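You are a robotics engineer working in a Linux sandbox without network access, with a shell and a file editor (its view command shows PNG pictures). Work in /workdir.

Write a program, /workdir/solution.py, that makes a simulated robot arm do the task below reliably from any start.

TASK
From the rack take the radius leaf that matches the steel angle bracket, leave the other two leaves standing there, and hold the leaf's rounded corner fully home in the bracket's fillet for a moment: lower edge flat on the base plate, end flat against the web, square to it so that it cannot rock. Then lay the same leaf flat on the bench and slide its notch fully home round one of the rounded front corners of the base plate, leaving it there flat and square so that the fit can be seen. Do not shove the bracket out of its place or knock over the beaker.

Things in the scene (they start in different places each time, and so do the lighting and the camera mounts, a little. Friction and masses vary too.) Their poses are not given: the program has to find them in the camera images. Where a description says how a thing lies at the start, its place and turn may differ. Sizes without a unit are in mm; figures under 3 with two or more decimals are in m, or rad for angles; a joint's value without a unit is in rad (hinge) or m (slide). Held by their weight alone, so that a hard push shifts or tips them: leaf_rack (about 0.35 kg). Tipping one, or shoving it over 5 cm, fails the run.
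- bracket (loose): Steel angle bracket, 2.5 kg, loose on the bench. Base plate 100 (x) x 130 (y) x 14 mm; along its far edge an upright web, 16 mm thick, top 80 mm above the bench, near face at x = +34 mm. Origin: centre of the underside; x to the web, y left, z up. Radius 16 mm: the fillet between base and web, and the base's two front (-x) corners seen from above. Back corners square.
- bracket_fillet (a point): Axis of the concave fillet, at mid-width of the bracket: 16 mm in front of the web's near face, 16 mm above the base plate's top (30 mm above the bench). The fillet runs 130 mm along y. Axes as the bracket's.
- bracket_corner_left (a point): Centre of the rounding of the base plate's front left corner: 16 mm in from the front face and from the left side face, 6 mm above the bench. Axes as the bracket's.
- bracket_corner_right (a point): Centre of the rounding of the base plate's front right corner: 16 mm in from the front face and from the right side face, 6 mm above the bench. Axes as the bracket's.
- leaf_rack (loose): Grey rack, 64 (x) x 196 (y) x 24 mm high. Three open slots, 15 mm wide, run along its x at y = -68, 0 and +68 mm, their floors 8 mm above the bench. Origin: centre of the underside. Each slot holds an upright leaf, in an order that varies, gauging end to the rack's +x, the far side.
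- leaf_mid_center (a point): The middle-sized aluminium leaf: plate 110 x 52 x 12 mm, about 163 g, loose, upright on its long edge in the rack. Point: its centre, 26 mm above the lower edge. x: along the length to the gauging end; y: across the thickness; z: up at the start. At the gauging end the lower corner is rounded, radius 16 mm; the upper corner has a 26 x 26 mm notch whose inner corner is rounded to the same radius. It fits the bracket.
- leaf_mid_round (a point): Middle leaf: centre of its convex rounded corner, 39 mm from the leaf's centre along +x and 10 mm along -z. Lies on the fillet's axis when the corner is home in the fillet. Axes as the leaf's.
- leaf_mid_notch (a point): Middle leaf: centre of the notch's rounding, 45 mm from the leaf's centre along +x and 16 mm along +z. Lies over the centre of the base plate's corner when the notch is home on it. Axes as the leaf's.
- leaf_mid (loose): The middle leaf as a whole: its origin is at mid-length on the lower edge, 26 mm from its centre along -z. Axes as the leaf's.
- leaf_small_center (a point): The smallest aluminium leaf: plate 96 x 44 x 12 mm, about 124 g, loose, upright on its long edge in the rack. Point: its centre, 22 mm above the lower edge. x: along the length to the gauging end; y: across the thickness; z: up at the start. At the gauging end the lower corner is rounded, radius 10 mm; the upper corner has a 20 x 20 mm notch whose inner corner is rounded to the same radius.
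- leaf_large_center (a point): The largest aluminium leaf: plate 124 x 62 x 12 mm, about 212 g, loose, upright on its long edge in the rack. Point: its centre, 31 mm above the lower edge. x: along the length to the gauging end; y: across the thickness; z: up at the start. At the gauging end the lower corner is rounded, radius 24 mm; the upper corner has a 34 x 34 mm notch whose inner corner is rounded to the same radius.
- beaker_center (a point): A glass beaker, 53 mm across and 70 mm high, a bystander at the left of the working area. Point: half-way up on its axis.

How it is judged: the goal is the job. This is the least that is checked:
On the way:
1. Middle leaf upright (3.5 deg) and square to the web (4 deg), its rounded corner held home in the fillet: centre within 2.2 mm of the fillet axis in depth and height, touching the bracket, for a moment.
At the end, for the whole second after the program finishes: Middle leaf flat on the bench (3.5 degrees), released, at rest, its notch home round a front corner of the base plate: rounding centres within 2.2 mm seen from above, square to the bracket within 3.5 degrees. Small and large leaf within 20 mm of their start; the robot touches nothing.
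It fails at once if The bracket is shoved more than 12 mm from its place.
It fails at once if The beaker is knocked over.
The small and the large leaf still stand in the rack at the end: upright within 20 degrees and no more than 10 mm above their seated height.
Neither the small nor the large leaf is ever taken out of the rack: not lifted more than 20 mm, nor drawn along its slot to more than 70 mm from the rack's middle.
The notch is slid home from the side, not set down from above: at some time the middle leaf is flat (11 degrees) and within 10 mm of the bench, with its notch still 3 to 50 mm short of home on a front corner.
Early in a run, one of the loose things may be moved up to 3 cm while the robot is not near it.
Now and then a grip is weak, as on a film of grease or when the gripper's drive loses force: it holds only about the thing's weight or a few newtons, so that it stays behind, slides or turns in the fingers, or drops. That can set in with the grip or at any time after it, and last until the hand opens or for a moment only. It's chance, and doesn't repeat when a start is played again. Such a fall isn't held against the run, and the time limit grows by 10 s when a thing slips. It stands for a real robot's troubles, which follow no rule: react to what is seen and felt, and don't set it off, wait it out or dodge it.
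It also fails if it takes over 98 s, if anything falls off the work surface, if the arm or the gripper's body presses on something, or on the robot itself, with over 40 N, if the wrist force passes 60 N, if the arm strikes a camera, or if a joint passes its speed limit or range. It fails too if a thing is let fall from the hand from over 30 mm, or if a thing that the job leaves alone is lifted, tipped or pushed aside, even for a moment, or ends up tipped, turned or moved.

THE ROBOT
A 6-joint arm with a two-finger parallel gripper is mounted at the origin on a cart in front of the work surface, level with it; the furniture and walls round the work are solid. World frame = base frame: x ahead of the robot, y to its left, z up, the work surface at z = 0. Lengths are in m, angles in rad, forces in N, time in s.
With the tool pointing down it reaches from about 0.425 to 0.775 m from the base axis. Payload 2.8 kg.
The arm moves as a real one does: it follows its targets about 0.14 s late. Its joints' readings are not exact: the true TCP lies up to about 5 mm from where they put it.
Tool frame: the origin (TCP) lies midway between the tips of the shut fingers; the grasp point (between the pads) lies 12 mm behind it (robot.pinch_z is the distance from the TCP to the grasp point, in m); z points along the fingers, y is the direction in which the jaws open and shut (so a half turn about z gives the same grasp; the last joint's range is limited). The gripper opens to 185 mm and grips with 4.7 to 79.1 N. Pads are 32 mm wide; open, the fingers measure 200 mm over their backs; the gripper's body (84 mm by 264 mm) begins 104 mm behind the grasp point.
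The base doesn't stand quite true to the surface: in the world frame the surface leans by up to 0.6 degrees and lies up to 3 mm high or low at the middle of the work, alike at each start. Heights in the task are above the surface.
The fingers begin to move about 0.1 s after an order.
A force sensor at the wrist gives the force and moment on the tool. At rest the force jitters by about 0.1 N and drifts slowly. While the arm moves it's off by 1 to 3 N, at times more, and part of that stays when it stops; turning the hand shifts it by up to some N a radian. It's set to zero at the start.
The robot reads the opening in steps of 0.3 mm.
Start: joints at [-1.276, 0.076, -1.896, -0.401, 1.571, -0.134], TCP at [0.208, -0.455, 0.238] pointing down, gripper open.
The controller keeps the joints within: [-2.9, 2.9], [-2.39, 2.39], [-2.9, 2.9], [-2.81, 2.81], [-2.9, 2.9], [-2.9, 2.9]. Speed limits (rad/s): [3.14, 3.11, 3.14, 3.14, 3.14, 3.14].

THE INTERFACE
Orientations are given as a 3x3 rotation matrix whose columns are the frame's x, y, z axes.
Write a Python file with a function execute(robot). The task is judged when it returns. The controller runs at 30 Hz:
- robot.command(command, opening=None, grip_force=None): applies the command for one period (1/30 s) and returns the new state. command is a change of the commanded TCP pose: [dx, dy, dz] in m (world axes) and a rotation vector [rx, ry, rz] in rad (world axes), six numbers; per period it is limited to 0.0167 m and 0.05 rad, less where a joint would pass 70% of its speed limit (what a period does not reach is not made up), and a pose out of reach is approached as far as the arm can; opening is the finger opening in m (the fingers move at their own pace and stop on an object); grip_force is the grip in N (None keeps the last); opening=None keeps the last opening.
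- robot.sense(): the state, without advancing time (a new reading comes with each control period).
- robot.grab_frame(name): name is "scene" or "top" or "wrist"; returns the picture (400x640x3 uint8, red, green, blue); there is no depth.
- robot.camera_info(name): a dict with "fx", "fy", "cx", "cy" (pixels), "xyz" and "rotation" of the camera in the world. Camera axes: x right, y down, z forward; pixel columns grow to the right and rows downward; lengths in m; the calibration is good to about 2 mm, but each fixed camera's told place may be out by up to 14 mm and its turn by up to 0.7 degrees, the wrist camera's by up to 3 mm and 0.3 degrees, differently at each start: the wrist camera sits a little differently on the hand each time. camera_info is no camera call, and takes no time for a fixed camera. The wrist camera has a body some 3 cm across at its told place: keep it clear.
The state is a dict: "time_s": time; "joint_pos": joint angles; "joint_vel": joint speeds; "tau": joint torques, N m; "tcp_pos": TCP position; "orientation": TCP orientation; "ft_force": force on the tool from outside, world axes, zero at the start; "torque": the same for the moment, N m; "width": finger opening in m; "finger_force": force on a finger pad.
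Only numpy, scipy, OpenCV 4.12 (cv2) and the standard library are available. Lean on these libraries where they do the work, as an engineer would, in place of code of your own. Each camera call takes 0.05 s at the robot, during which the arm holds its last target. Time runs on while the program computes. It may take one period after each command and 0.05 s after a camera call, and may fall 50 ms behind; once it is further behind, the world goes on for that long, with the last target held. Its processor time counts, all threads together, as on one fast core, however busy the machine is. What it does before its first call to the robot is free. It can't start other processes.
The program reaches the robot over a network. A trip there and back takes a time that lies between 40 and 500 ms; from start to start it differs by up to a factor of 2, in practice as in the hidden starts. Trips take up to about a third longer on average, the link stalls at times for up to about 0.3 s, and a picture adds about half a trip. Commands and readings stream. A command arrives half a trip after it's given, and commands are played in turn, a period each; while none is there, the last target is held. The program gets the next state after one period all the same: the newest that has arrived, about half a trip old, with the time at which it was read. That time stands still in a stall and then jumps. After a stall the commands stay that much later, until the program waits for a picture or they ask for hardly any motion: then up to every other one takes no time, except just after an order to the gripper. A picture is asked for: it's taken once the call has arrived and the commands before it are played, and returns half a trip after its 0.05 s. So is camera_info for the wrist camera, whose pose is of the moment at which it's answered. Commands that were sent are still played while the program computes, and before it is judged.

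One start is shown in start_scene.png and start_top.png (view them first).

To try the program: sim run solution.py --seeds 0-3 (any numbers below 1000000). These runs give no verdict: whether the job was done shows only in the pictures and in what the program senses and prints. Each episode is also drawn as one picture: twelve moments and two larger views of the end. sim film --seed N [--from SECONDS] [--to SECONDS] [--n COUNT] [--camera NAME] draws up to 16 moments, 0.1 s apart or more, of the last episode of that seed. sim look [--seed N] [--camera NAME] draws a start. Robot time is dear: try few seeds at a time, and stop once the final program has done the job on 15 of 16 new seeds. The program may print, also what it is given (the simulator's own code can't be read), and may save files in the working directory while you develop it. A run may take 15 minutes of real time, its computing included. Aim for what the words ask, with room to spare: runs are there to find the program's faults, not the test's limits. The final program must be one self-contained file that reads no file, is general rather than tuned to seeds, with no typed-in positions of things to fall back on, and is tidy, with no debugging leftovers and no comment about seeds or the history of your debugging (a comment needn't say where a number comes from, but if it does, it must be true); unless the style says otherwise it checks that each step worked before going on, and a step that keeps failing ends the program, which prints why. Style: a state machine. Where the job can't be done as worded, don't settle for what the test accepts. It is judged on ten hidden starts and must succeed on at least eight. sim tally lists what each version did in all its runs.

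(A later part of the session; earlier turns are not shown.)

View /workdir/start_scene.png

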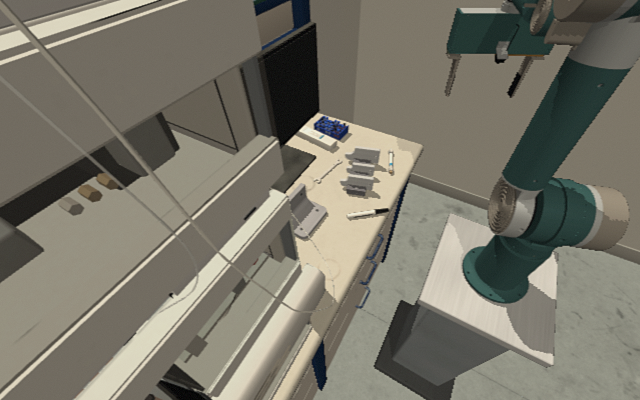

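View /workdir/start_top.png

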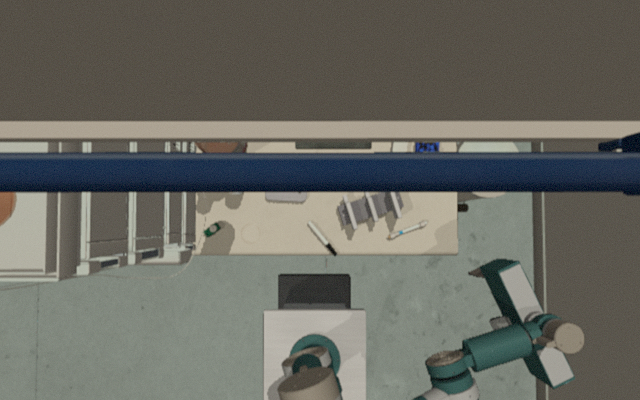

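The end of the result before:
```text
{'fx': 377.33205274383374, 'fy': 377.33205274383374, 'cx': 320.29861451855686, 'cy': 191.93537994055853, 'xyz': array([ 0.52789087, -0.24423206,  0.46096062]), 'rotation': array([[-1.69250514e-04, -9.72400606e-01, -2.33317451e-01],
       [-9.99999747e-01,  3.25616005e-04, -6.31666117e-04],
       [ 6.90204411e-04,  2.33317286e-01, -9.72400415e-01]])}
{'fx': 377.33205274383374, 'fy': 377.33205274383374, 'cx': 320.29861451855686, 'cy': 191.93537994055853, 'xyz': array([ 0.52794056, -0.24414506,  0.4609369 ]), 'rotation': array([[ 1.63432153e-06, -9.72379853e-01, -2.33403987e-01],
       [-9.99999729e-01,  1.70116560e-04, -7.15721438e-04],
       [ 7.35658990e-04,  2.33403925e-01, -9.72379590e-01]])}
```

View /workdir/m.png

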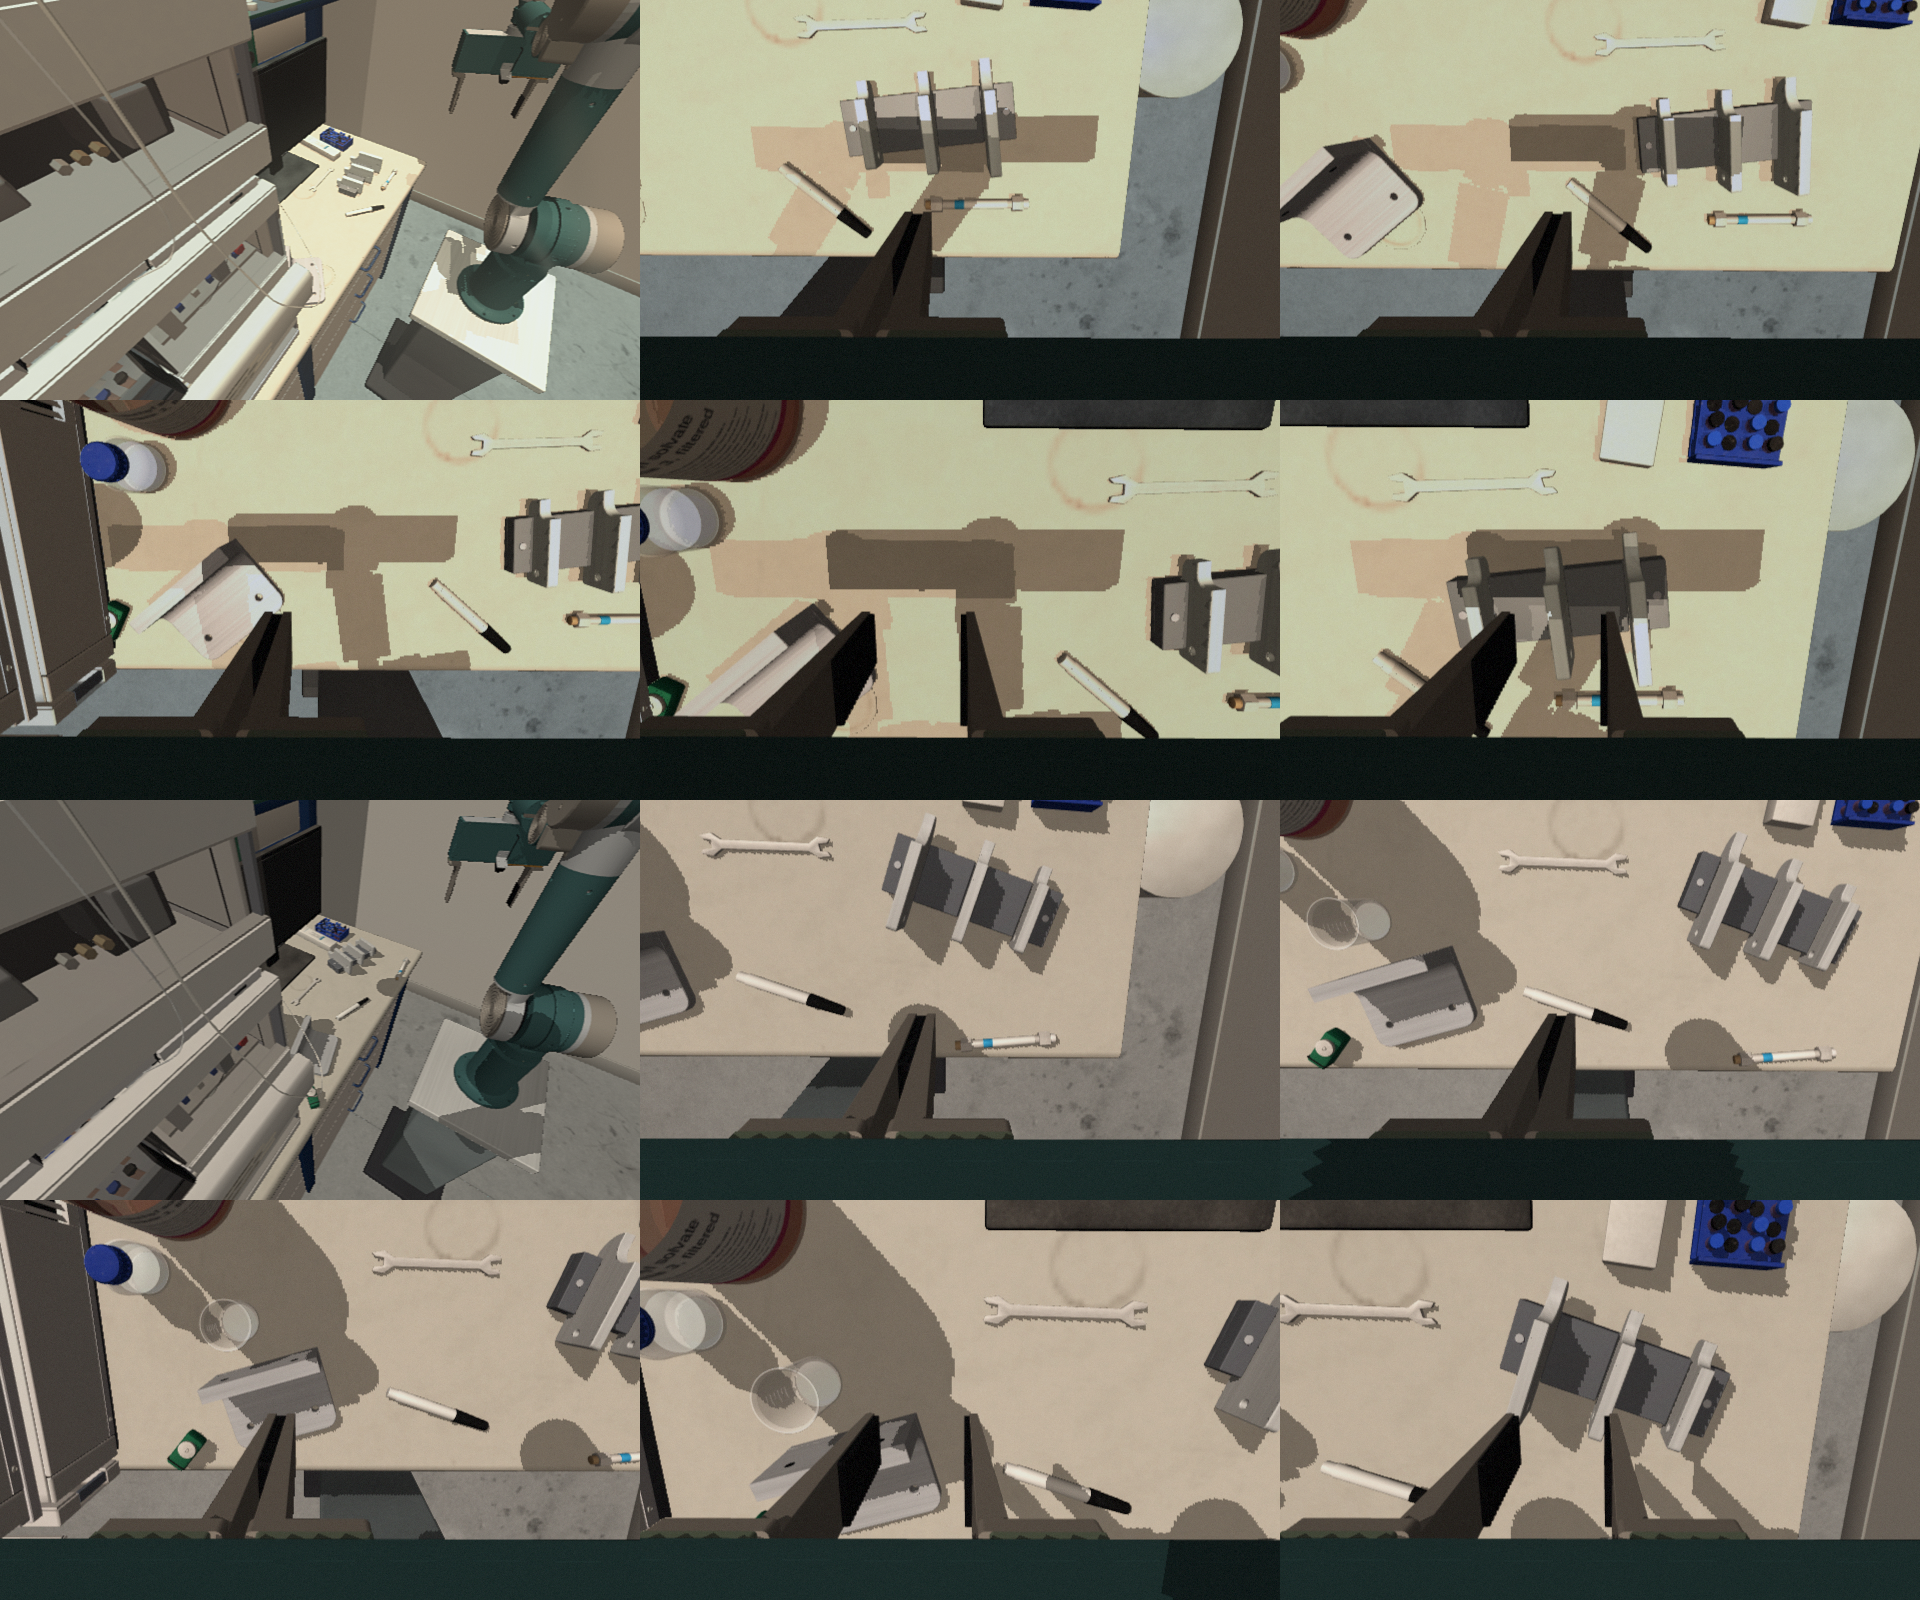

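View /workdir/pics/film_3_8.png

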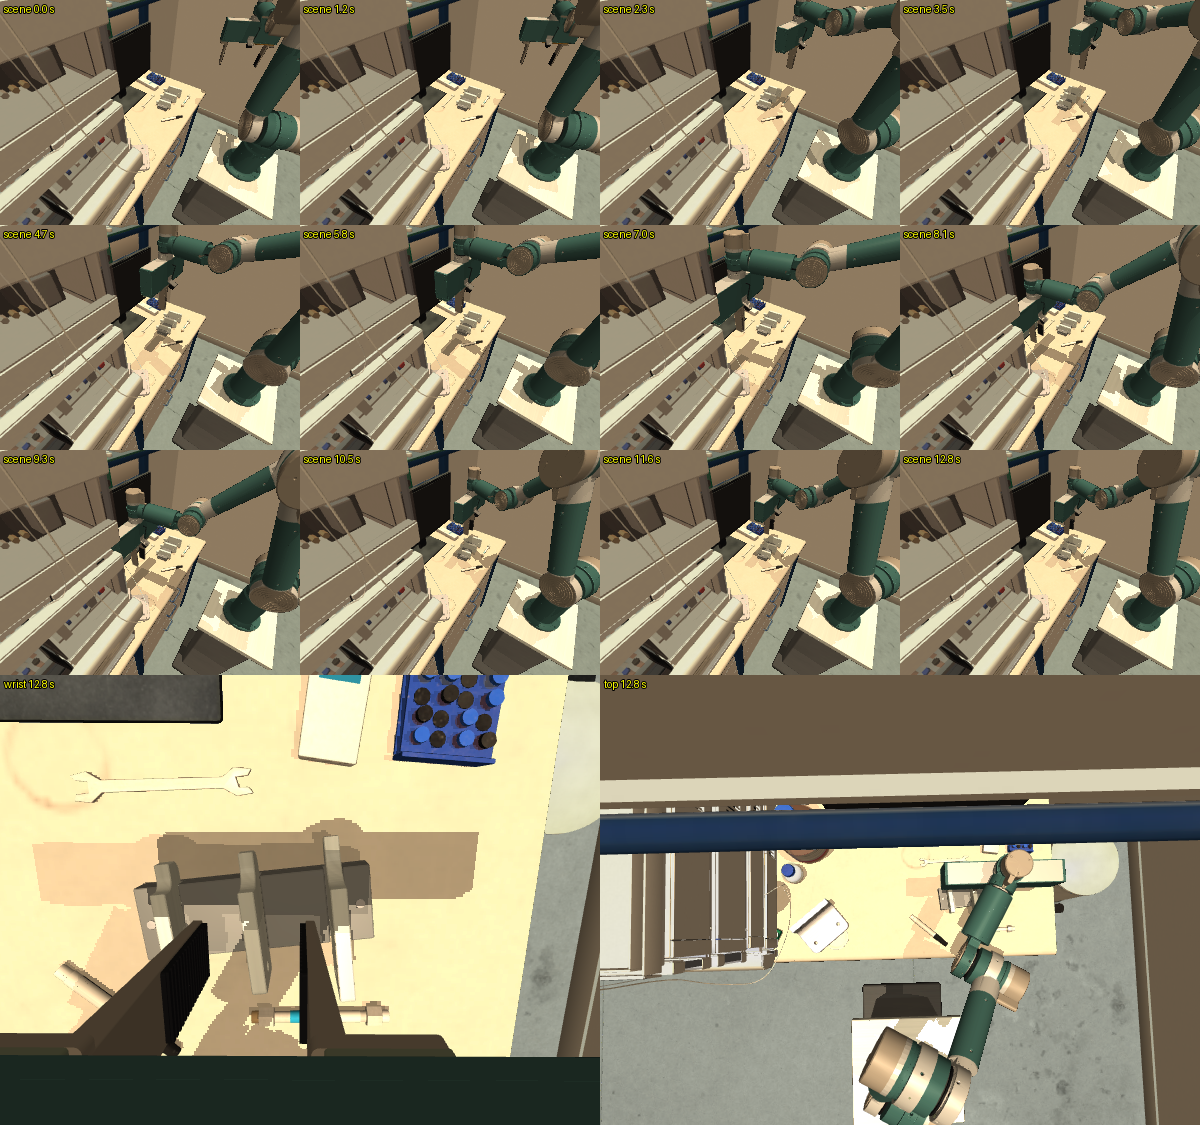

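```bash
cd /workdir; cat > rect.py <<'E'
import cv2,numpy as np,pickle
def rect(im,ci,z=0,res=.001,x1=.85,y1=.45,nx=560,ny=950):
    K=np.array([[ci['fx'],0,ci['cx']],[0,ci['fy'],ci['cy']],[0,0,1]])
    A=np.array([[0,-res,x1],[-res,0,y1],[0,0,z]])-np.outer(ci['xyz'],[0,0,1])
    return cv2.warpPerspective(im,K@ci['rotation'].T@A,(ny,nx),flags=cv2.WARP_INVERSE_MAP|cv2.INTER_LINEAR)
if __name__=='__main__':
    o,l=pickle.load(open('d/ex1_377717.pkl','rb'))
    ims=[]
    for k in (0,2,4,5):
        r=rect(o[k][1],o[k][2])[...,::-1].copy()
        for y in np.arange(-.4,.5,.1): cv2.line(r,(int((.45-y)*1000),0),(int((.45-y)*1000),560),(0,0,255),1); cv2.putText(r,'%.1f'%y,(int((.45-y)*1000),12),0,.4,(0,255,255))
        for x in np.arange(.3,.85,.1): cv2.line(r,(0,int((.85-x)*1000)),(950,int((.85-x)*1000)),(0,0,255),1); cv2.putText(r,'%.1f'%x,(0,int((.85-x)*1000)),0,.4,(0,255,255))
        ims.append(r)
    cv2.imwrite('m.png',np.vstack([np.hstack(ims[:2]),np.hstack(ims[2:])]))
    o2,l=pickle.load(open('d/ex1_379673.pkl','rb'))
    cv2.imwrite('m2.png',cv2.resize(np.vstack([np.hstack([o[6][1][60:350,140:460],o[5][1][60:350,60:380]]),np.hstack([o2[6][1][60:350,140:460],o2[4][1][60:350,60:380]])])[...,::-1],None,fx=3,fy=3,interpolation=cv2.INTER_NEAREST))
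E
python3 rect.py
```

View /workdir/m.png

View /workdir/m2.png

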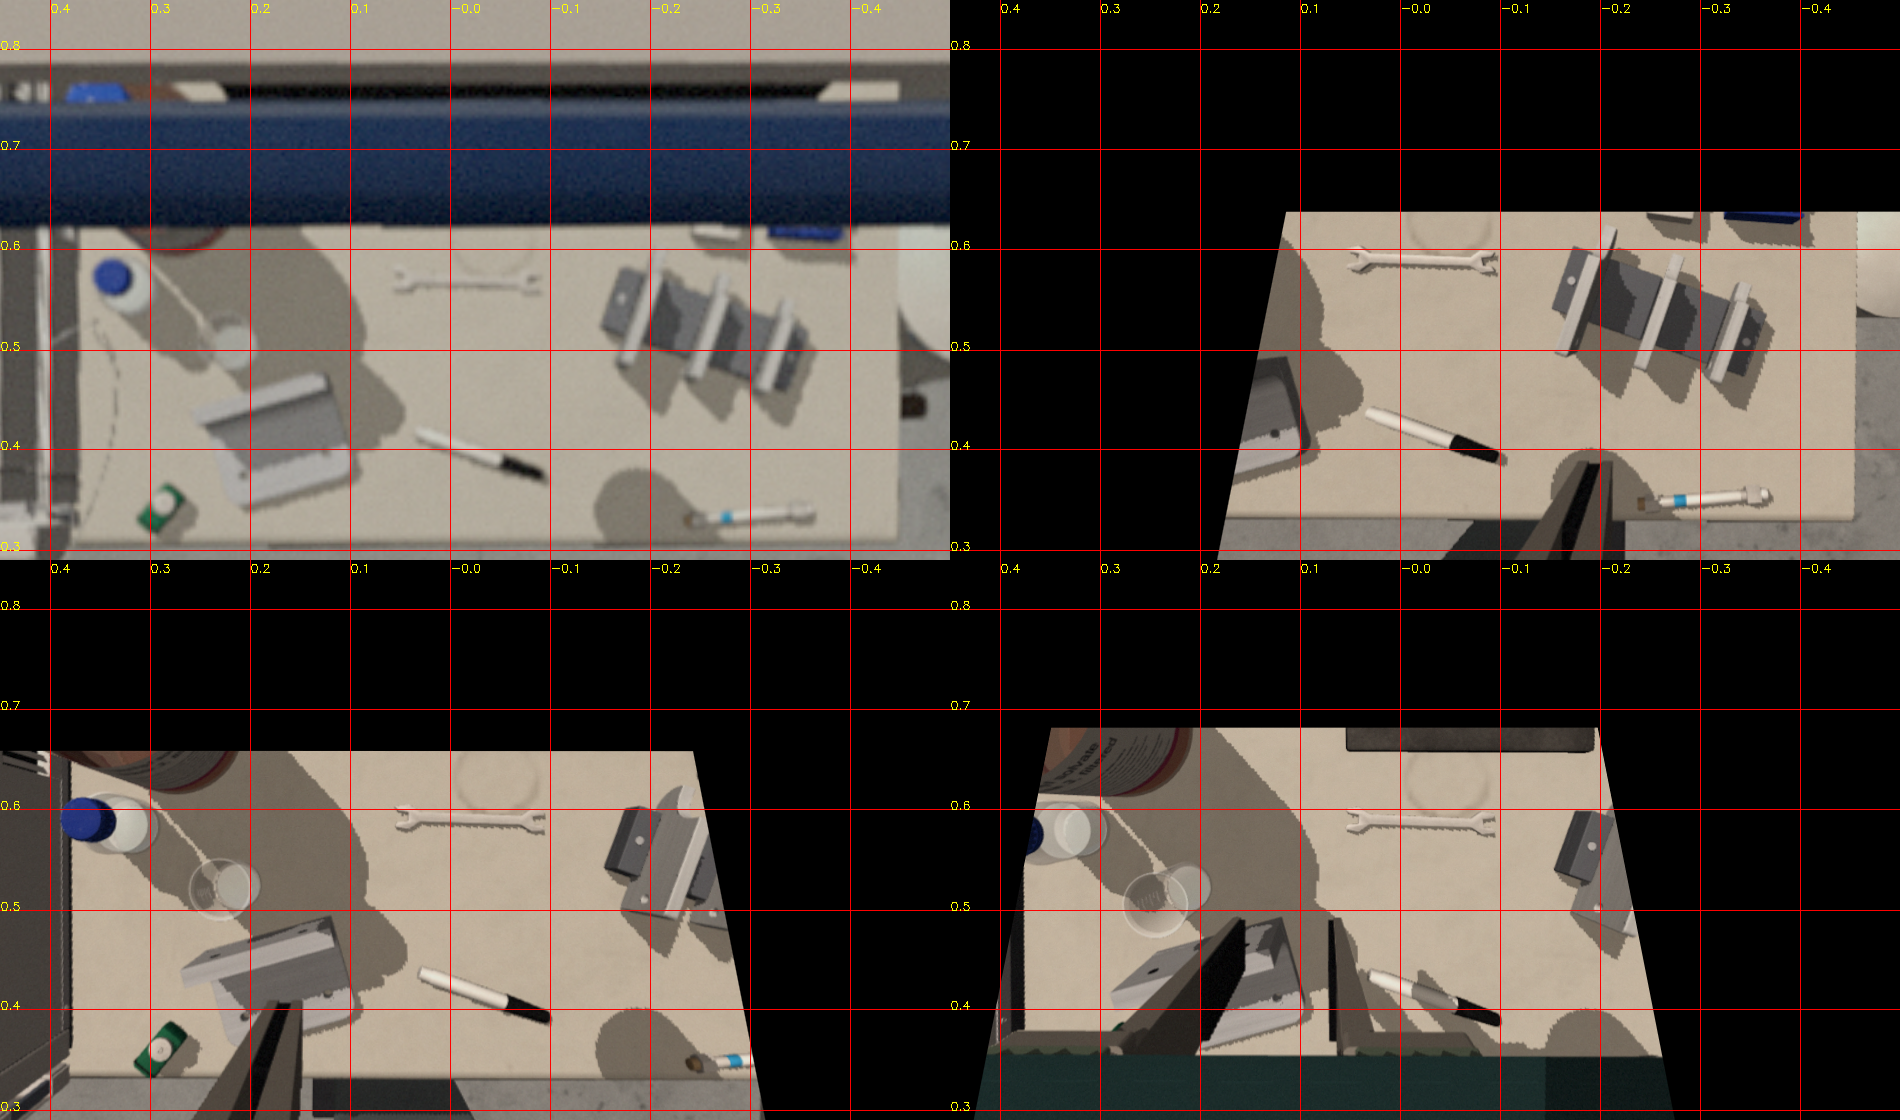

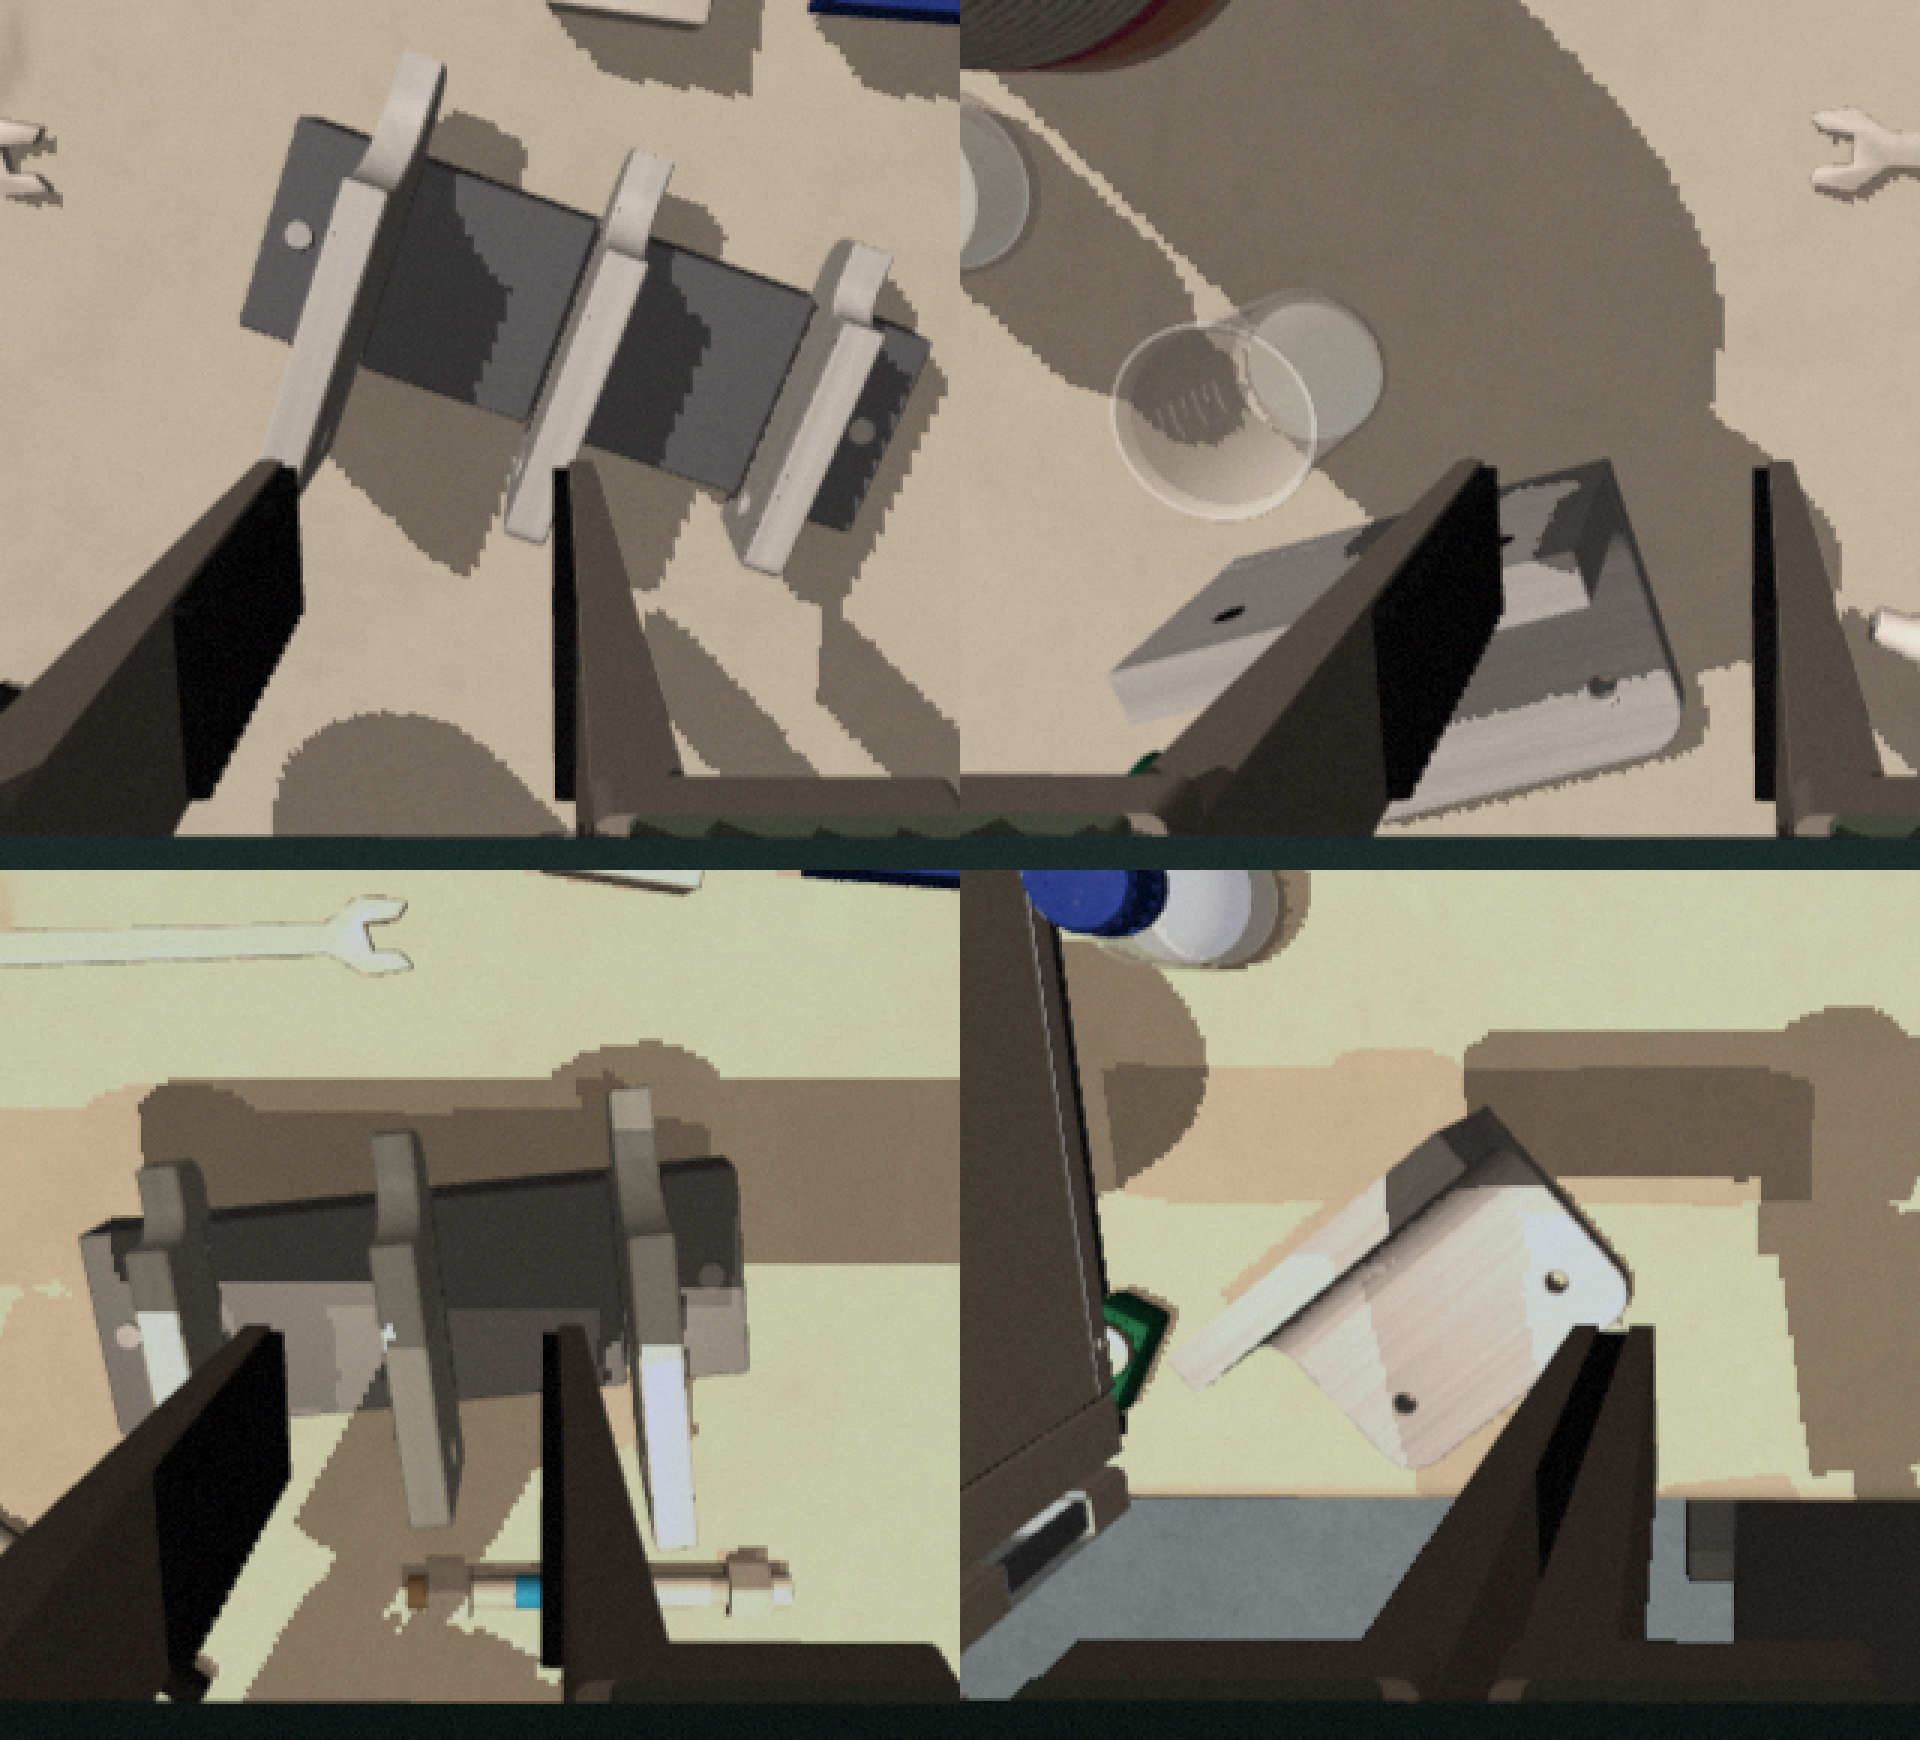

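```bash
cd /workdir; cat > exlib.py <<'E'
import numpy as np, cv2, pickle, time
from scipy.spatial.transform import Rotation as Ro
def down(yaw): 
    c,s=np.cos(yaw),np.sin(yaw); return np.array([[c,s,0],[s,-c,0],[0,0,-1.]])
def execute(robot):
    np.set_printoptions(precision=4,suppress=True,linewidth=150)
    s=robot.sense(); P=[np.array(s['tcp_pos']),np.array(s['orientation'])]
    out=[];log=[]
    def cmd(d,op=None):
        P[0]=P[0]+d[:3]; s=robot.command(d,opening=op); log.append((P[0].copy(),s)); return s
    def move(p,R,v=0.45,op=None):
        d=np.array(p)-P[0]; r=Ro.from_matrix(R@P[1].T).as_rotvec()
        n=int(max(np.linalg.norm(d)/v,np.linalg.norm(r)/1.2)*1.5*30)+3
        u=np.linspace(0,1,n+1);u=np.diff(3*u*u-2*u**3)
        for k in u: cmd(np.r_[d*k,r*k],op)
        P[1]=R
    def shot(cams=('wrist',)):
        for i in range(12): cmd(np.zeros(6))
        for c in cams:
            im=robot.grab_frame(c);ci=robot.camera_info(c);s=robot.sense()
            out.append((c,im,ci,s))
    for c in ('top','scene'): out.append((c,robot.grab_frame(c),robot.camera_info(c),robot.sense()))
    for p in ([.48,-.26,.24],[.43,-.08,.24],[.51,.03,.24],[.45,.18,.24]):
        move(p,down(0));shot()
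E
cp exlib.py ex2.py; cat >> ex2.py <<'E'
    move([.45,.05,.25],Ro.from_rotvec([0,-.75,0]).as_matrix()@down(0));shot()
    move([.45,-.2,.2],Ro.from_rotvec([0,-.75,0]).as_matrix()@down(0));shot()
    move([.45,.1,.25],Ro.from_rotvec([.7,0,0]).as_matrix()@down(1.3));shot()
    move([.45,-.05,.15],Ro.from_rotvec([.7,0,0]).as_matrix()@down(1.3));shot()
    move([.5,0,.15],down(0))
    print('mark',len(log))
    move([.5,0,.008],down(0),v=.15,op=0.0)
    for i in range(20): s=cmd(np.zeros(6))
    f0=s['ft_force']
    print('mark',len(log))
    for i in range(300):
        s=cmd(np.array([0,0,-.0001,0,0,0]))
        if s['ft_force'][2]-f0[2]>8: break
    for i in range(30): s=cmd(np.zeros(6))
    for i in range(20): s=cmd(np.array([.0001,0,0,0,0,0]))
    for i in range(20): s=cmd(np.zeros(6))
    move([.5,0,.15],down(0),op=.1)
    print('mark',len(log))
    for x in (.42,.40,.38,.36):
        move([x,0,.12],down(0));shot();s=robot.sense();print(x,s['tcp_pos'],s['joint_pos'],s['ft_force'])
    pickle.dump((out,log),open(f'd/ex2.pkl','wb'))
E
cp exlib.py ex3.py; cat >> ex3.py <<'E'
    import glob
    pickle.dump((out,log),open(f'd/sv_{int(abs(out[0][2]["xyz"][0])*1e6)}.pkl','wb'));print(int(abs(out[0][2]["xyz"][0])*1e6))
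E
sim run ex2.py --seeds 11; python3 -c "
import cv2,numpy as np,pickle
np.set_printoptions(precision=2,suppress=True,linewidth=150)
o,l=pickle.load(open(f'd/ex2.pkl','rb'))
im=[x[1][...,::-1] for x in o[1:10]]
cv2.imwrite('m.png',np.vstack([np.hstack(im[3*k:3*k+3]) for k in range(3)]))
for i,(p,s) in enumerate(l):
    if p[2]<.15 and p[0]>.49 and i%2==0: print(i,round(s['time_s'],3),p*1e3,s['tcp_pos']*1e3,s['ft_force'],round(s['width']*1e3,1))
"
```

View /workdir/m.png

```text
seed 11: ran (33.61 s)
  peaks (forces smoothed over 0.04 s; joint_speed as a share of its limit): {'wrist_N': 56.74, 'joint_speed': 0.7}
  printed:
    mark 388
    mark 453
    mark 615
    0.42 [0.4214 0.0162 0.1184] [-0.1139  0.1309 -2.2854 -0.7517  1.5608 -0.1129] [2.0092 0.7198 0.1957]
    0.4 [0.4013 0.0163 0.1186] [-0.1193  0.0802 -2.3461 -0.7623  1.5603 -0.1183] [1.9817 0.3778 0.3   ]
    0.38 [0.3815 0.0162 0.1186] [-0.1252  0.0284 -2.4038 -0.7682  1.5598 -0.1242] [2.1742 0.531  0.092 ]
    0.36 [0.3617 0.0162 0.1189] [-0.1317 -0.0278 -2.4596 -0.7688  1.5591 -0.1307] [ 2.2902  0.4352 -0.0404]
seed 11 drawn, picture: /workdir/pics/film_4_11.png
1 run
388 19.333 [500.    -0.   149.79] [493.64   5.34 149.05] [ 2.27  1.1  -0.12] 184.5
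390 19.417 [500.    -0.   148.19] [496.17   7.78 149.12] [ 2.01  1.53 -0.03] 184.5
392 19.467 [500.    -0.   145.13] [497.52   9.07 149.14] [ 1.76  0.91 -0.23] 184.5
394 19.525 [500.    -0.   140.76] [498.95  10.41 149.2 ] [1.86 0.55 0.18] 184.5
396 19.608 [500.    -0.   135.23] [500.64  11.98 149.26] [2.27 0.64 0.23] 184.5
398 19.683 [500.    -0.   128.69] [501.77  12.99 149.31] [ 2.28  0.52 -0.11] 184.5
400 19.733 [500.    -0.   121.29] [502.27  13.46 149.33] [ 2.46  0.36 -0.11] 184.5
402 19.792 [500.    -0.   113.19] [502.36  13.94 149.13] [2.36 0.6  0.18] 184.5
404 19.833 [500.    -0.   104.51] [502.32  14.26 148.77] [2.13 0.4  0.18] 181.4
406 19.942 [500.    -0.    95.43] [502.14  14.93 146.29] [ 1.86  0.58 -0.27] 164.3
408 20.0 [500.    -0.    86.09] [503.59  15.07 144.52] [2.46 0.88 0.93] 153.5
410 20.033 [500.    -0.    76.63] [503.9   15.19 142.6 ] [2.32 0.53 0.7 ] 147.4
412 20.15 [500.    -0.    67.22] [502.77  15.67 131.71] [2.52 0.75 0.14] 125.5
414 20.208 [500.    -0.    57.98] [502.51  15.78 125.46] [2.14 0.86 0.76] 114.4
416 20.283 [500.    -0.    49.09] [502.56  15.82 116.91] [1.71 0.78 1.22] 100.3
418 20.342 [500.    -0.    40.68] [502.6   15.82 109.7 ] [1.84 0.58 0.53] 89.5
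420 20.408 [500.    -0.    32.91] [502.58  15.82 100.94] [ 2.61 -0.07  0.3 ] 76.7
422 20.467 [500.    -0.    25.92] [502.55  15.83  92.93] [2.07 0.87 0.09] 65.9
424 20.525 [500.    -0.    19.87] [502.5   15.83  84.74] [ 2.03  0.57 -0.04] 54.8
426 20.617 [500.   -0.   14.9] [502.41  15.84  71.73] [ 1.95 -0.26 -0.26] 37.7
428 20.675 [500.    -0.    11.17] [502.34  15.85  63.51] [ 2.08  0.47 -0.3 ] 26.6
430 20.742 [500.    -0.     8.82] [502.24  15.86  54.34] [ 2.27  0.61 -0.92] 14.1
432 20.817 [500.   0.   8.] [502.13  15.87  44.47] [ 1.85  0.46 -0.28] 3.3
434 20.883 [500.   0.   8.] [502.01  15.88  36.27] [ 1.69  0.23 -0.76] 0.8
436 20.942 [500.   0.   8.] [501.91  15.89  29.66] [ 1.32  0.88 -0.23] 0.6
438 20.992 [500.   0.   8.] [501.82  15.89  24.49] [ 1.96  0.54 -0.03] 0.6
440 21.075 [500.   0.   8.] [501.65  15.92  17.09] [ 1.88  0.21 -0.3 ] 0.6
442 21.133 [500.   0.   8.] [501.54  15.92  12.98] [ 2.03  0.59 -0.15] 0.6
444 21.167 [500.   0.   8.] [501.44  15.94  11.06] [2.47 0.07 0.21] 0.6
446 21.275 [500.   0.   8.] [501.16  15.96   7.3 ] [ 2.53  0.62 -0.05] 0.6
448 21.342 [500.   0.   8.] [501.31  16.03   6.78] [ 2.08  0.44 -0.17] 0.6
450 21.417 [500.   0.   8.] [501.62  16.19   6.92] [2.26 0.62 0.29] 0.6
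452 21.475 [500.   0.   8.] [501.71  16.25   6.98] [ 2.24  0.49 -0.02] 0.6
454 21.517 [500.    0.    7.8] [501.7   16.28   6.98] [2.18 0.51 0.  ] 0.6
456 21.608 [500.    0.    7.6] [501.63  16.3    6.95] [2.13 0.66 0.06] 0.6
458 21.65 [500.    0.    7.4] [501.6   16.31   6.94] [ 2.    0.69 -0.01] 0.6
460 21.75 [500.    0.    7.2] [501.56  16.31   6.9 ] [2.11 0.62 0.2 ] 0.6
462 21.808 [500.   0.   7.] [501.47  16.32   6.72] [1.79 0.61 0.07] 0.6
464 21.833 [500.    0.    6.8] [501.43  16.32   6.63] [1.86 0.56 0.07] 0.6
466 21.933 [500.    0.    6.6] [501.32  16.33   6.27] [2.02 0.79 0.01] 0.6
468 21.992 [500.    0.    6.4] [501.3   16.34   6.07] [1.91 0.77 0.07] 0.6
470 22.067 [500.    0.    6.2] [501.27  16.34   5.82] [ 2.06  0.64 -0.  ] 0.6
472 22.125 [500.   0.   6.] [501.28  16.34   5.66] [1.97 0.63 0.11] 0.6
474 22.208 [500.    0.    5.8] [501.27  16.33   5.4 ] [2.21 0.63 0.14] 0.6
476 22.258 [500.    0.    5.6] [501.27  16.34   5.26] [ 2.29  0.62 -0.06] 0.6
478 22.292 [500.    0.    5.4] [501.27  16.34   5.16] [ 2.14  0.85 -0.25] 0.6
480 22.4 [500.    0.    5.2] [501.28  16.34   4.84] [ 2.21  0.64 -0.01] 0.6
482 22.483 [500.   0.   5.] [501.28  16.34   4.59] [ 2.29  0.74 -0.09] 0.6
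484 22.542 [500.    0.    4.8] [501.25  16.34   4.44] [ 2.28  0.7  -0.15] 0.6
486 22.608 [500.    0.    4.6] [501.26  16.34   4.33] [2.12 0.7  0.08] 0.6
488 22.683 [500.    0.    4.4] [501.3   16.34   4.2 ] [2.19 0.62 0.1 ] 0.6
490 22.75 [500.    0.    4.2] [501.3   16.34   4.01] [ 2.2   0.65 -0.05] 0.6
492 22.808 [500.   0.   4.] [501.29  16.34   3.83] [2.42 0.78 0.23] 0.6
494 22.883 [500.    0.    3.8] [501.28  16.33   3.6 ] [2.24 0.62 0.02] 0.6
496 22.942 [500.    0.    3.6] [501.27  16.33   3.42] [2.29 0.65 0.22] 0.6
498 23.008 [500.    0.    3.4] [501.28  16.34   3.22] [2.15 0.57 0.25] 0.6
500 23.067 [500.    0.    3.2] [501.28  16.33   3.05] [2.03 0.47 0.15] 0.6
502 23.133 [500.   0.   3.] [501.27  16.33   2.84] [ 2.34  0.51 -0.12] 0.6
504 23.217 [500.    0.    2.8] [501.27  16.33   2.59] [ 2.14  0.37 -0.01] 0.6
506 23.258 [500.    0.    2.6] [501.28  16.34   2.47] [2.17 0.3  0.03] 0.6
508 23.342 [500.    0.    2.4] [501.28  16.34   2.22] [2.2  0.72 0.02] 0.6
510 23.392 [500.    0.    2.2] [501.28  16.33   2.08] [ 2.13  0.66 -0.07] 0.6
512 23.458 [500.   0.   2.] [501.28  16.33   1.87] [ 2.31  0.89 -0.05] 0.6
514 23.517 [500.    0.    1.8] [501.28  16.33   1.7 ] [2.06 0.91 0.01] 0.6
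516 23.617 [500.    0.    1.6] [501.28  16.34   1.4 ] [2.04 0.76 0.01] 0.6
518 23.675 [500.    0.    1.4] [501.27  16.33   1.22] [2.04 0.86 0.03] 0.6
520 23.717 [500.    0.    1.2] [501.28  16.33   1.1 ] [2.03 0.88 0.05] 0.6
522 23.808 [500.   0.   1.] [501.3   16.34   0.84] [1.66 0.86 0.93] 0.6
524 23.875 [500.    0.    0.8] [501.34  16.33   0.73] [-0.8   0.96  4.76] 0.6
526 23.925 [500.    0.    0.6] [501.38  16.33   0.68] [-2.5   1.02  7.25] 0.6
528 24.008 [500.    0.    0.5] [501.4   16.32   0.6 ] [-5.15  1.26 11.49] 0.6
530 24.083 [500.    0.    0.5] [501.42  16.33   0.54] [-7.76  1.38 15.58] 0.6
532 24.142 [500.    0.    0.5] [501.44  16.32   0.5 ] [-9.66  1.44 18.81] 0.6
534 24.208 [500.    0.    0.5] [501.46  16.32   0.46] [-12.12   2.29  22.5 ] 0.6
536 24.275 [500.    0.    0.5] [501.47  16.31   0.41] [-14.81   2.34  26.39] 0.6
538 24.35 [500.    0.    0.5] [501.49  16.31   0.36] [-17.54   2.5   30.77] 0.6
540 24.4 [500.    0.    0.5] [501.49  16.31   0.34] [-18.57   2.76  32.49] 0.6
542 24.442 [500.    0.    0.5] [501.5   16.31   0.34] [-18.9    2.67  32.74] 0.6
544 24.55 [500.    0.    0.5] [501.49  16.32   0.34] [-18.99   2.69  32.78] 0.6
546 24.608 [500.    0.    0.5] [501.5   16.31   0.34] [-18.99   2.67  32.92] 0.6
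548 24.65 [500.    0.    0.5] [501.5   16.31   0.34] [-19.02   2.63  32.97] 0.6
550 24.742 [500.    0.    0.5] [501.5   16.31   0.34] [-19.05   2.71  32.84] 0.6
552 24.808 [500.    0.    0.5] [501.49  16.31   0.34] [-18.99   2.74  32.84] 0.6
554 24.867 [500.    0.    0.5] [501.49  16.31   0.34] [-19.05   2.57  32.88] 0.6
556 24.908 [500.    0.    0.5] [501.5   16.31   0.35] [-18.98   2.61  32.85] 0.6
558 24.992 [500.1   0.    0.5] [501.49  16.31   0.34] [-19.05   2.64  32.86] 0.6
560 25.075 [500.3   0.    0.5] [501.5   16.31   0.34] [-18.92   2.63  32.92] 0.6
562 25.142 [500.5   0.    0.5] [501.49  16.31   0.33] [-19.04   2.67  32.96] 0.6
564 25.192 [500.7   0.    0.5] [501.5   16.31   0.34] [-18.94   2.62  32.93] 0.6
566 25.275 [500.9   0.    0.5] [501.5   16.31   0.34] [-19.02   2.57  32.92] 0.6
568 25.35 [501.1   0.    0.5] [501.49  16.31   0.33] [-19.05   2.6   33.  ] 0.6
570 25.417 [501.3   0.    0.5] [501.49  16.31   0.34] [-19.02   2.66  32.9 ] 0.6
572 25.475 [501.5   0.    0.5] [501.49  16.31   0.33] [-19.12   2.58  33.05] 0.6
574 25.542 [501.7   0.    0.5] [501.5   16.31   0.3 ] [-20.8    2.64  38.38] 0.6
576 25.592 [501.9   0.    0.5] [501.5   16.31   0.29] [-20.77   2.63  38.59] 0.6
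578 25.675 [502.    0.    0.5] [501.5   16.31   0.27] [-21.35   2.64  40.45] 0.6
580 25.725 [502.    0.    0.5] [501.49  16.31   0.26] [-21.63   2.69  41.68] 0.6
582 25.792 [502.    0.    0.5] [501.5   16.31   0.26] [-22.12   2.83  43.18] 0.6
584 25.867 [502.    0.    0.5] [501.49  16.31   0.24] [-22.58   2.68  44.68] 0.6
586 25.925 [502.    0.    0.5] [501.5   16.31   0.22] [-23.01   2.75  45.97] 0.6
588 25.992 [502.    0.    0.5] [501.5   16.31   0.22] [-23.57   2.75  47.14] 0.6
590 26.075 [502.    0.    0.5] [501.53  16.31   0.21] [-26.72   3.05  49.07] 0.6
592 26.142 [502.    0.    0.5] [501.52  16.31   0.2 ] [-26.78   2.94  49.1 ] 0.6
594 26.208 [502.    0.    0.5] [501.53  16.31   0.21] [-26.74   3.    49.07] 0.6
596 26.25 [502.    0.    0.5] [501.53  16.31   0.2 ] [-26.9    3.01  49.06] 0.6
598 26.35 [501.98   0.     1.99] [501.52  16.31   0.2 ] [-26.75   2.96  49.05] 0.6
600 26.4 [501.84   0.    12.82] [501.53  16.31   0.21] [-26.74   2.97  49.05] 0.6
602 26.475 [501.58   0.    31.69] [501.52  16.31   0.2 ] [-26.8    2.97  49.07] 0.6
604 26.533 [501.26   0.    55.67] [501.53  16.31   0.21] [-26.74   2.9   49.01] 0.6
606 26.608 [500.91   0.    81.84] [501.53  16.31   0.2 ] [-26.77   2.94  49.06] 0.6
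608 26.667 [500.57   0.   107.28] [501.49  16.31   0.21] [-23.19   2.57  48.74] 0.6
610 26.742 [500.28   0.   129.06] [500.14  16.38   1.5 ] [ 3.18  1.17 -0.84] 6.6
612 26.817 [500.08   0.   144.28] [497.02  16.67   7.49] [ 2.15  0.39 -3.08] 19.4
616 26.95 [493.03   0.   147.39] [496.33  16.74  42.71] [ 1.52  0.92 -2.13] 44.0
```

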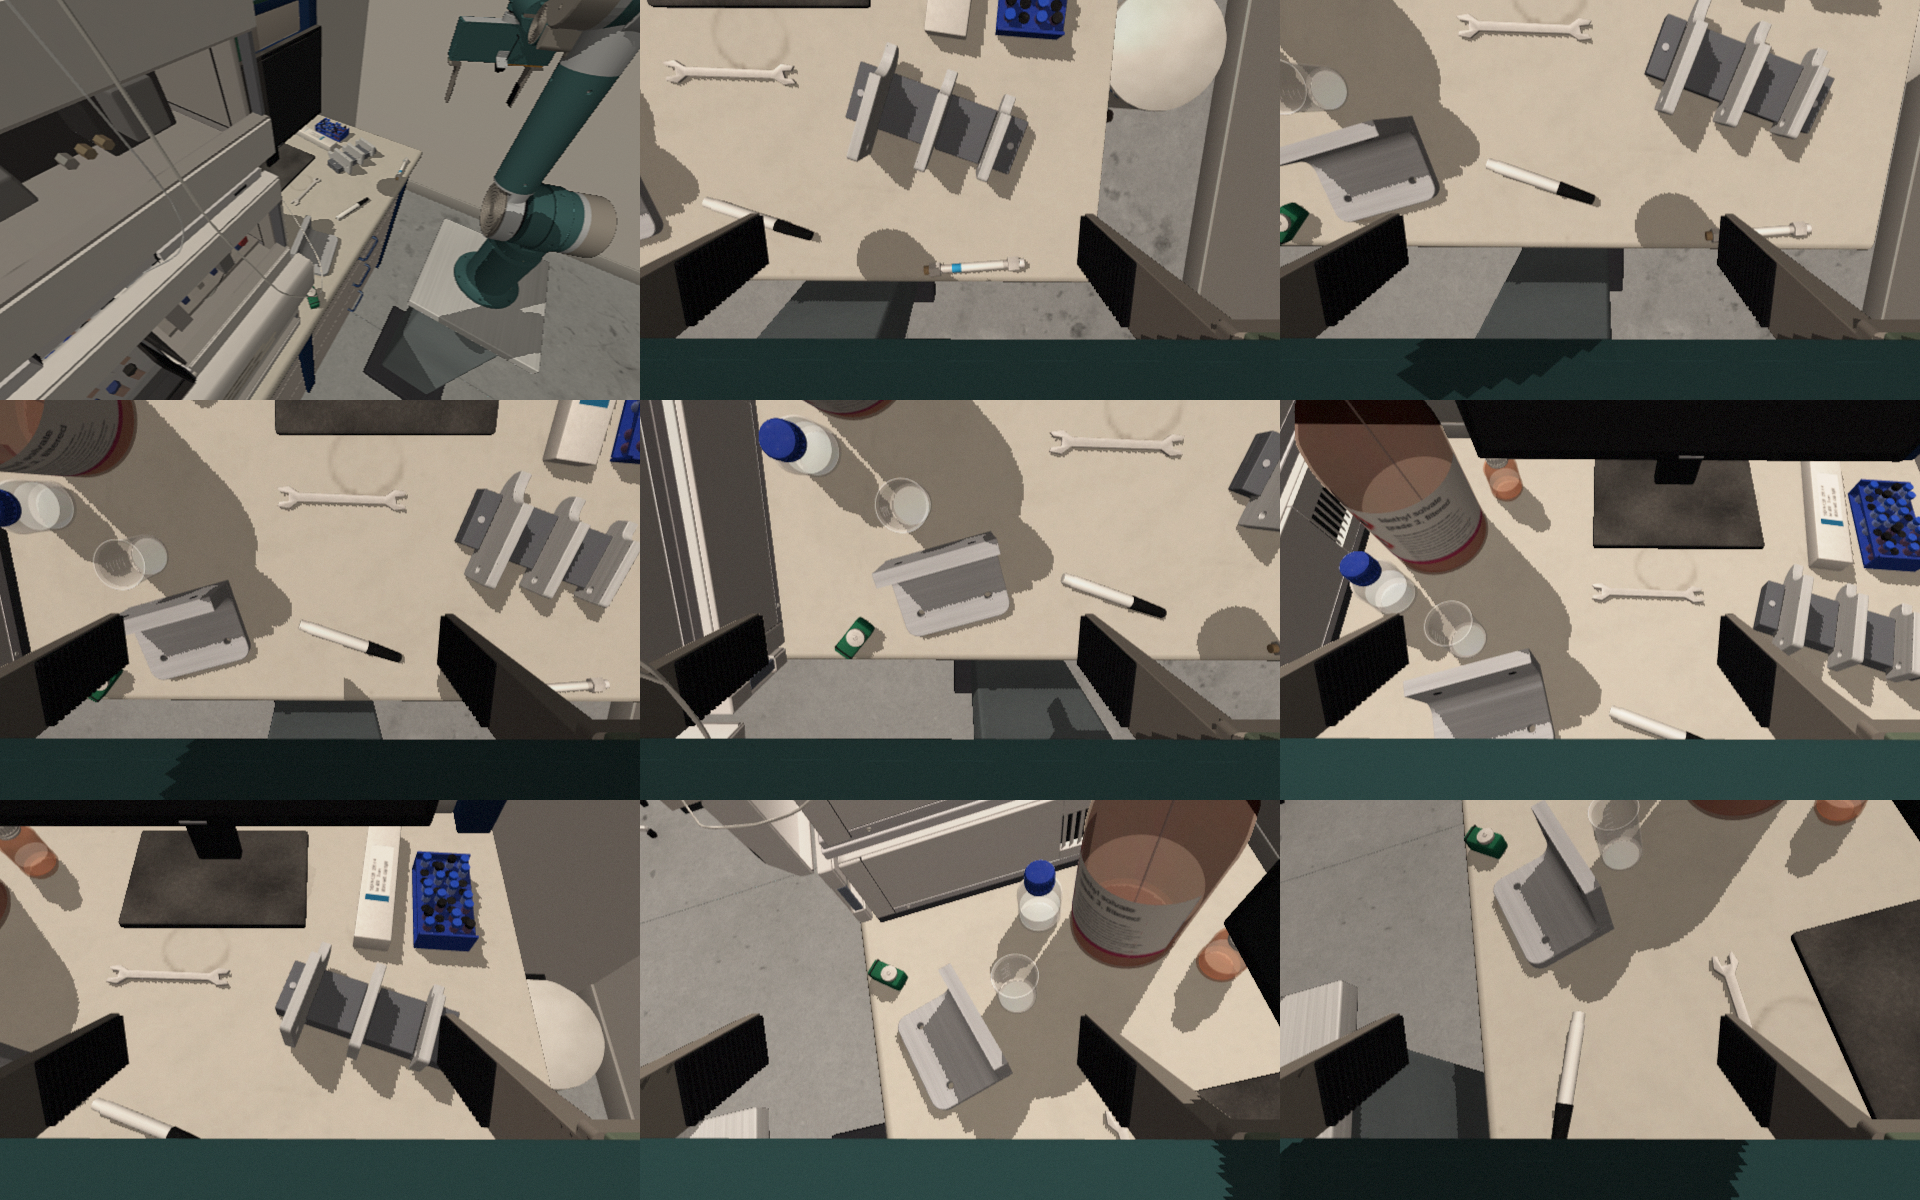

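```bash
cd /workdir; sim run ex3.py --seeds 0-9 | grep -v -e drawn -e printed -e peaks; python3 -c "
import cv2,numpy as np,pickle
np.set_printoptions(precision=3,suppress=True,linewidth=150)
o,l=pickle.load(open(f'd/ex2.pkl','rb'))
def ray(k,u,v):
    c=o[k][2];d=c['rotation']@[(u-c['cx'])/c['fx'],(v-c['cy'])/c['fy'],1];return c['xyz'],d/np.linalg.norm(d)
def tri(*a):
    A=0;b=0
    for x in a:
        p,d=ray(*x);M=np.eye(3)-np.outer(d,d);A=A+M;b=b+M@p
    return np.linalg.solve(A,b)
print('monitor logo',tri((6,412,57),(7,193,22)))
print('cap',tri((5,140,38),(6,78,165),(8,400,72)))
print('monitor top corner',tri((1,324,30),(7,440,22)))
"
```

```text
seed 0: ran (9.57 s)
    410442
seed 1: ran (9.1 s)
    400408
seed 2: ran (8.6 s)
    393402
seed 3: ran (9.7 s)
    407773
seed 4: ran (9.31 s)
    404291
seed 5: ran (9.12 s)
    380976
seed 6: ran (9.1 s)
    385167
seed 7: ran (9.99 s)
    399726
seed 8: ran (9.55 s)
    379673
seed 9: ran (8.84 s)
    383624
10 run
monitor logo [ 0.72  -0.069  0.112]
cap [0.584 0.316 0.091]
monitor top corner [ 0.576 -0.239  0.364]
```

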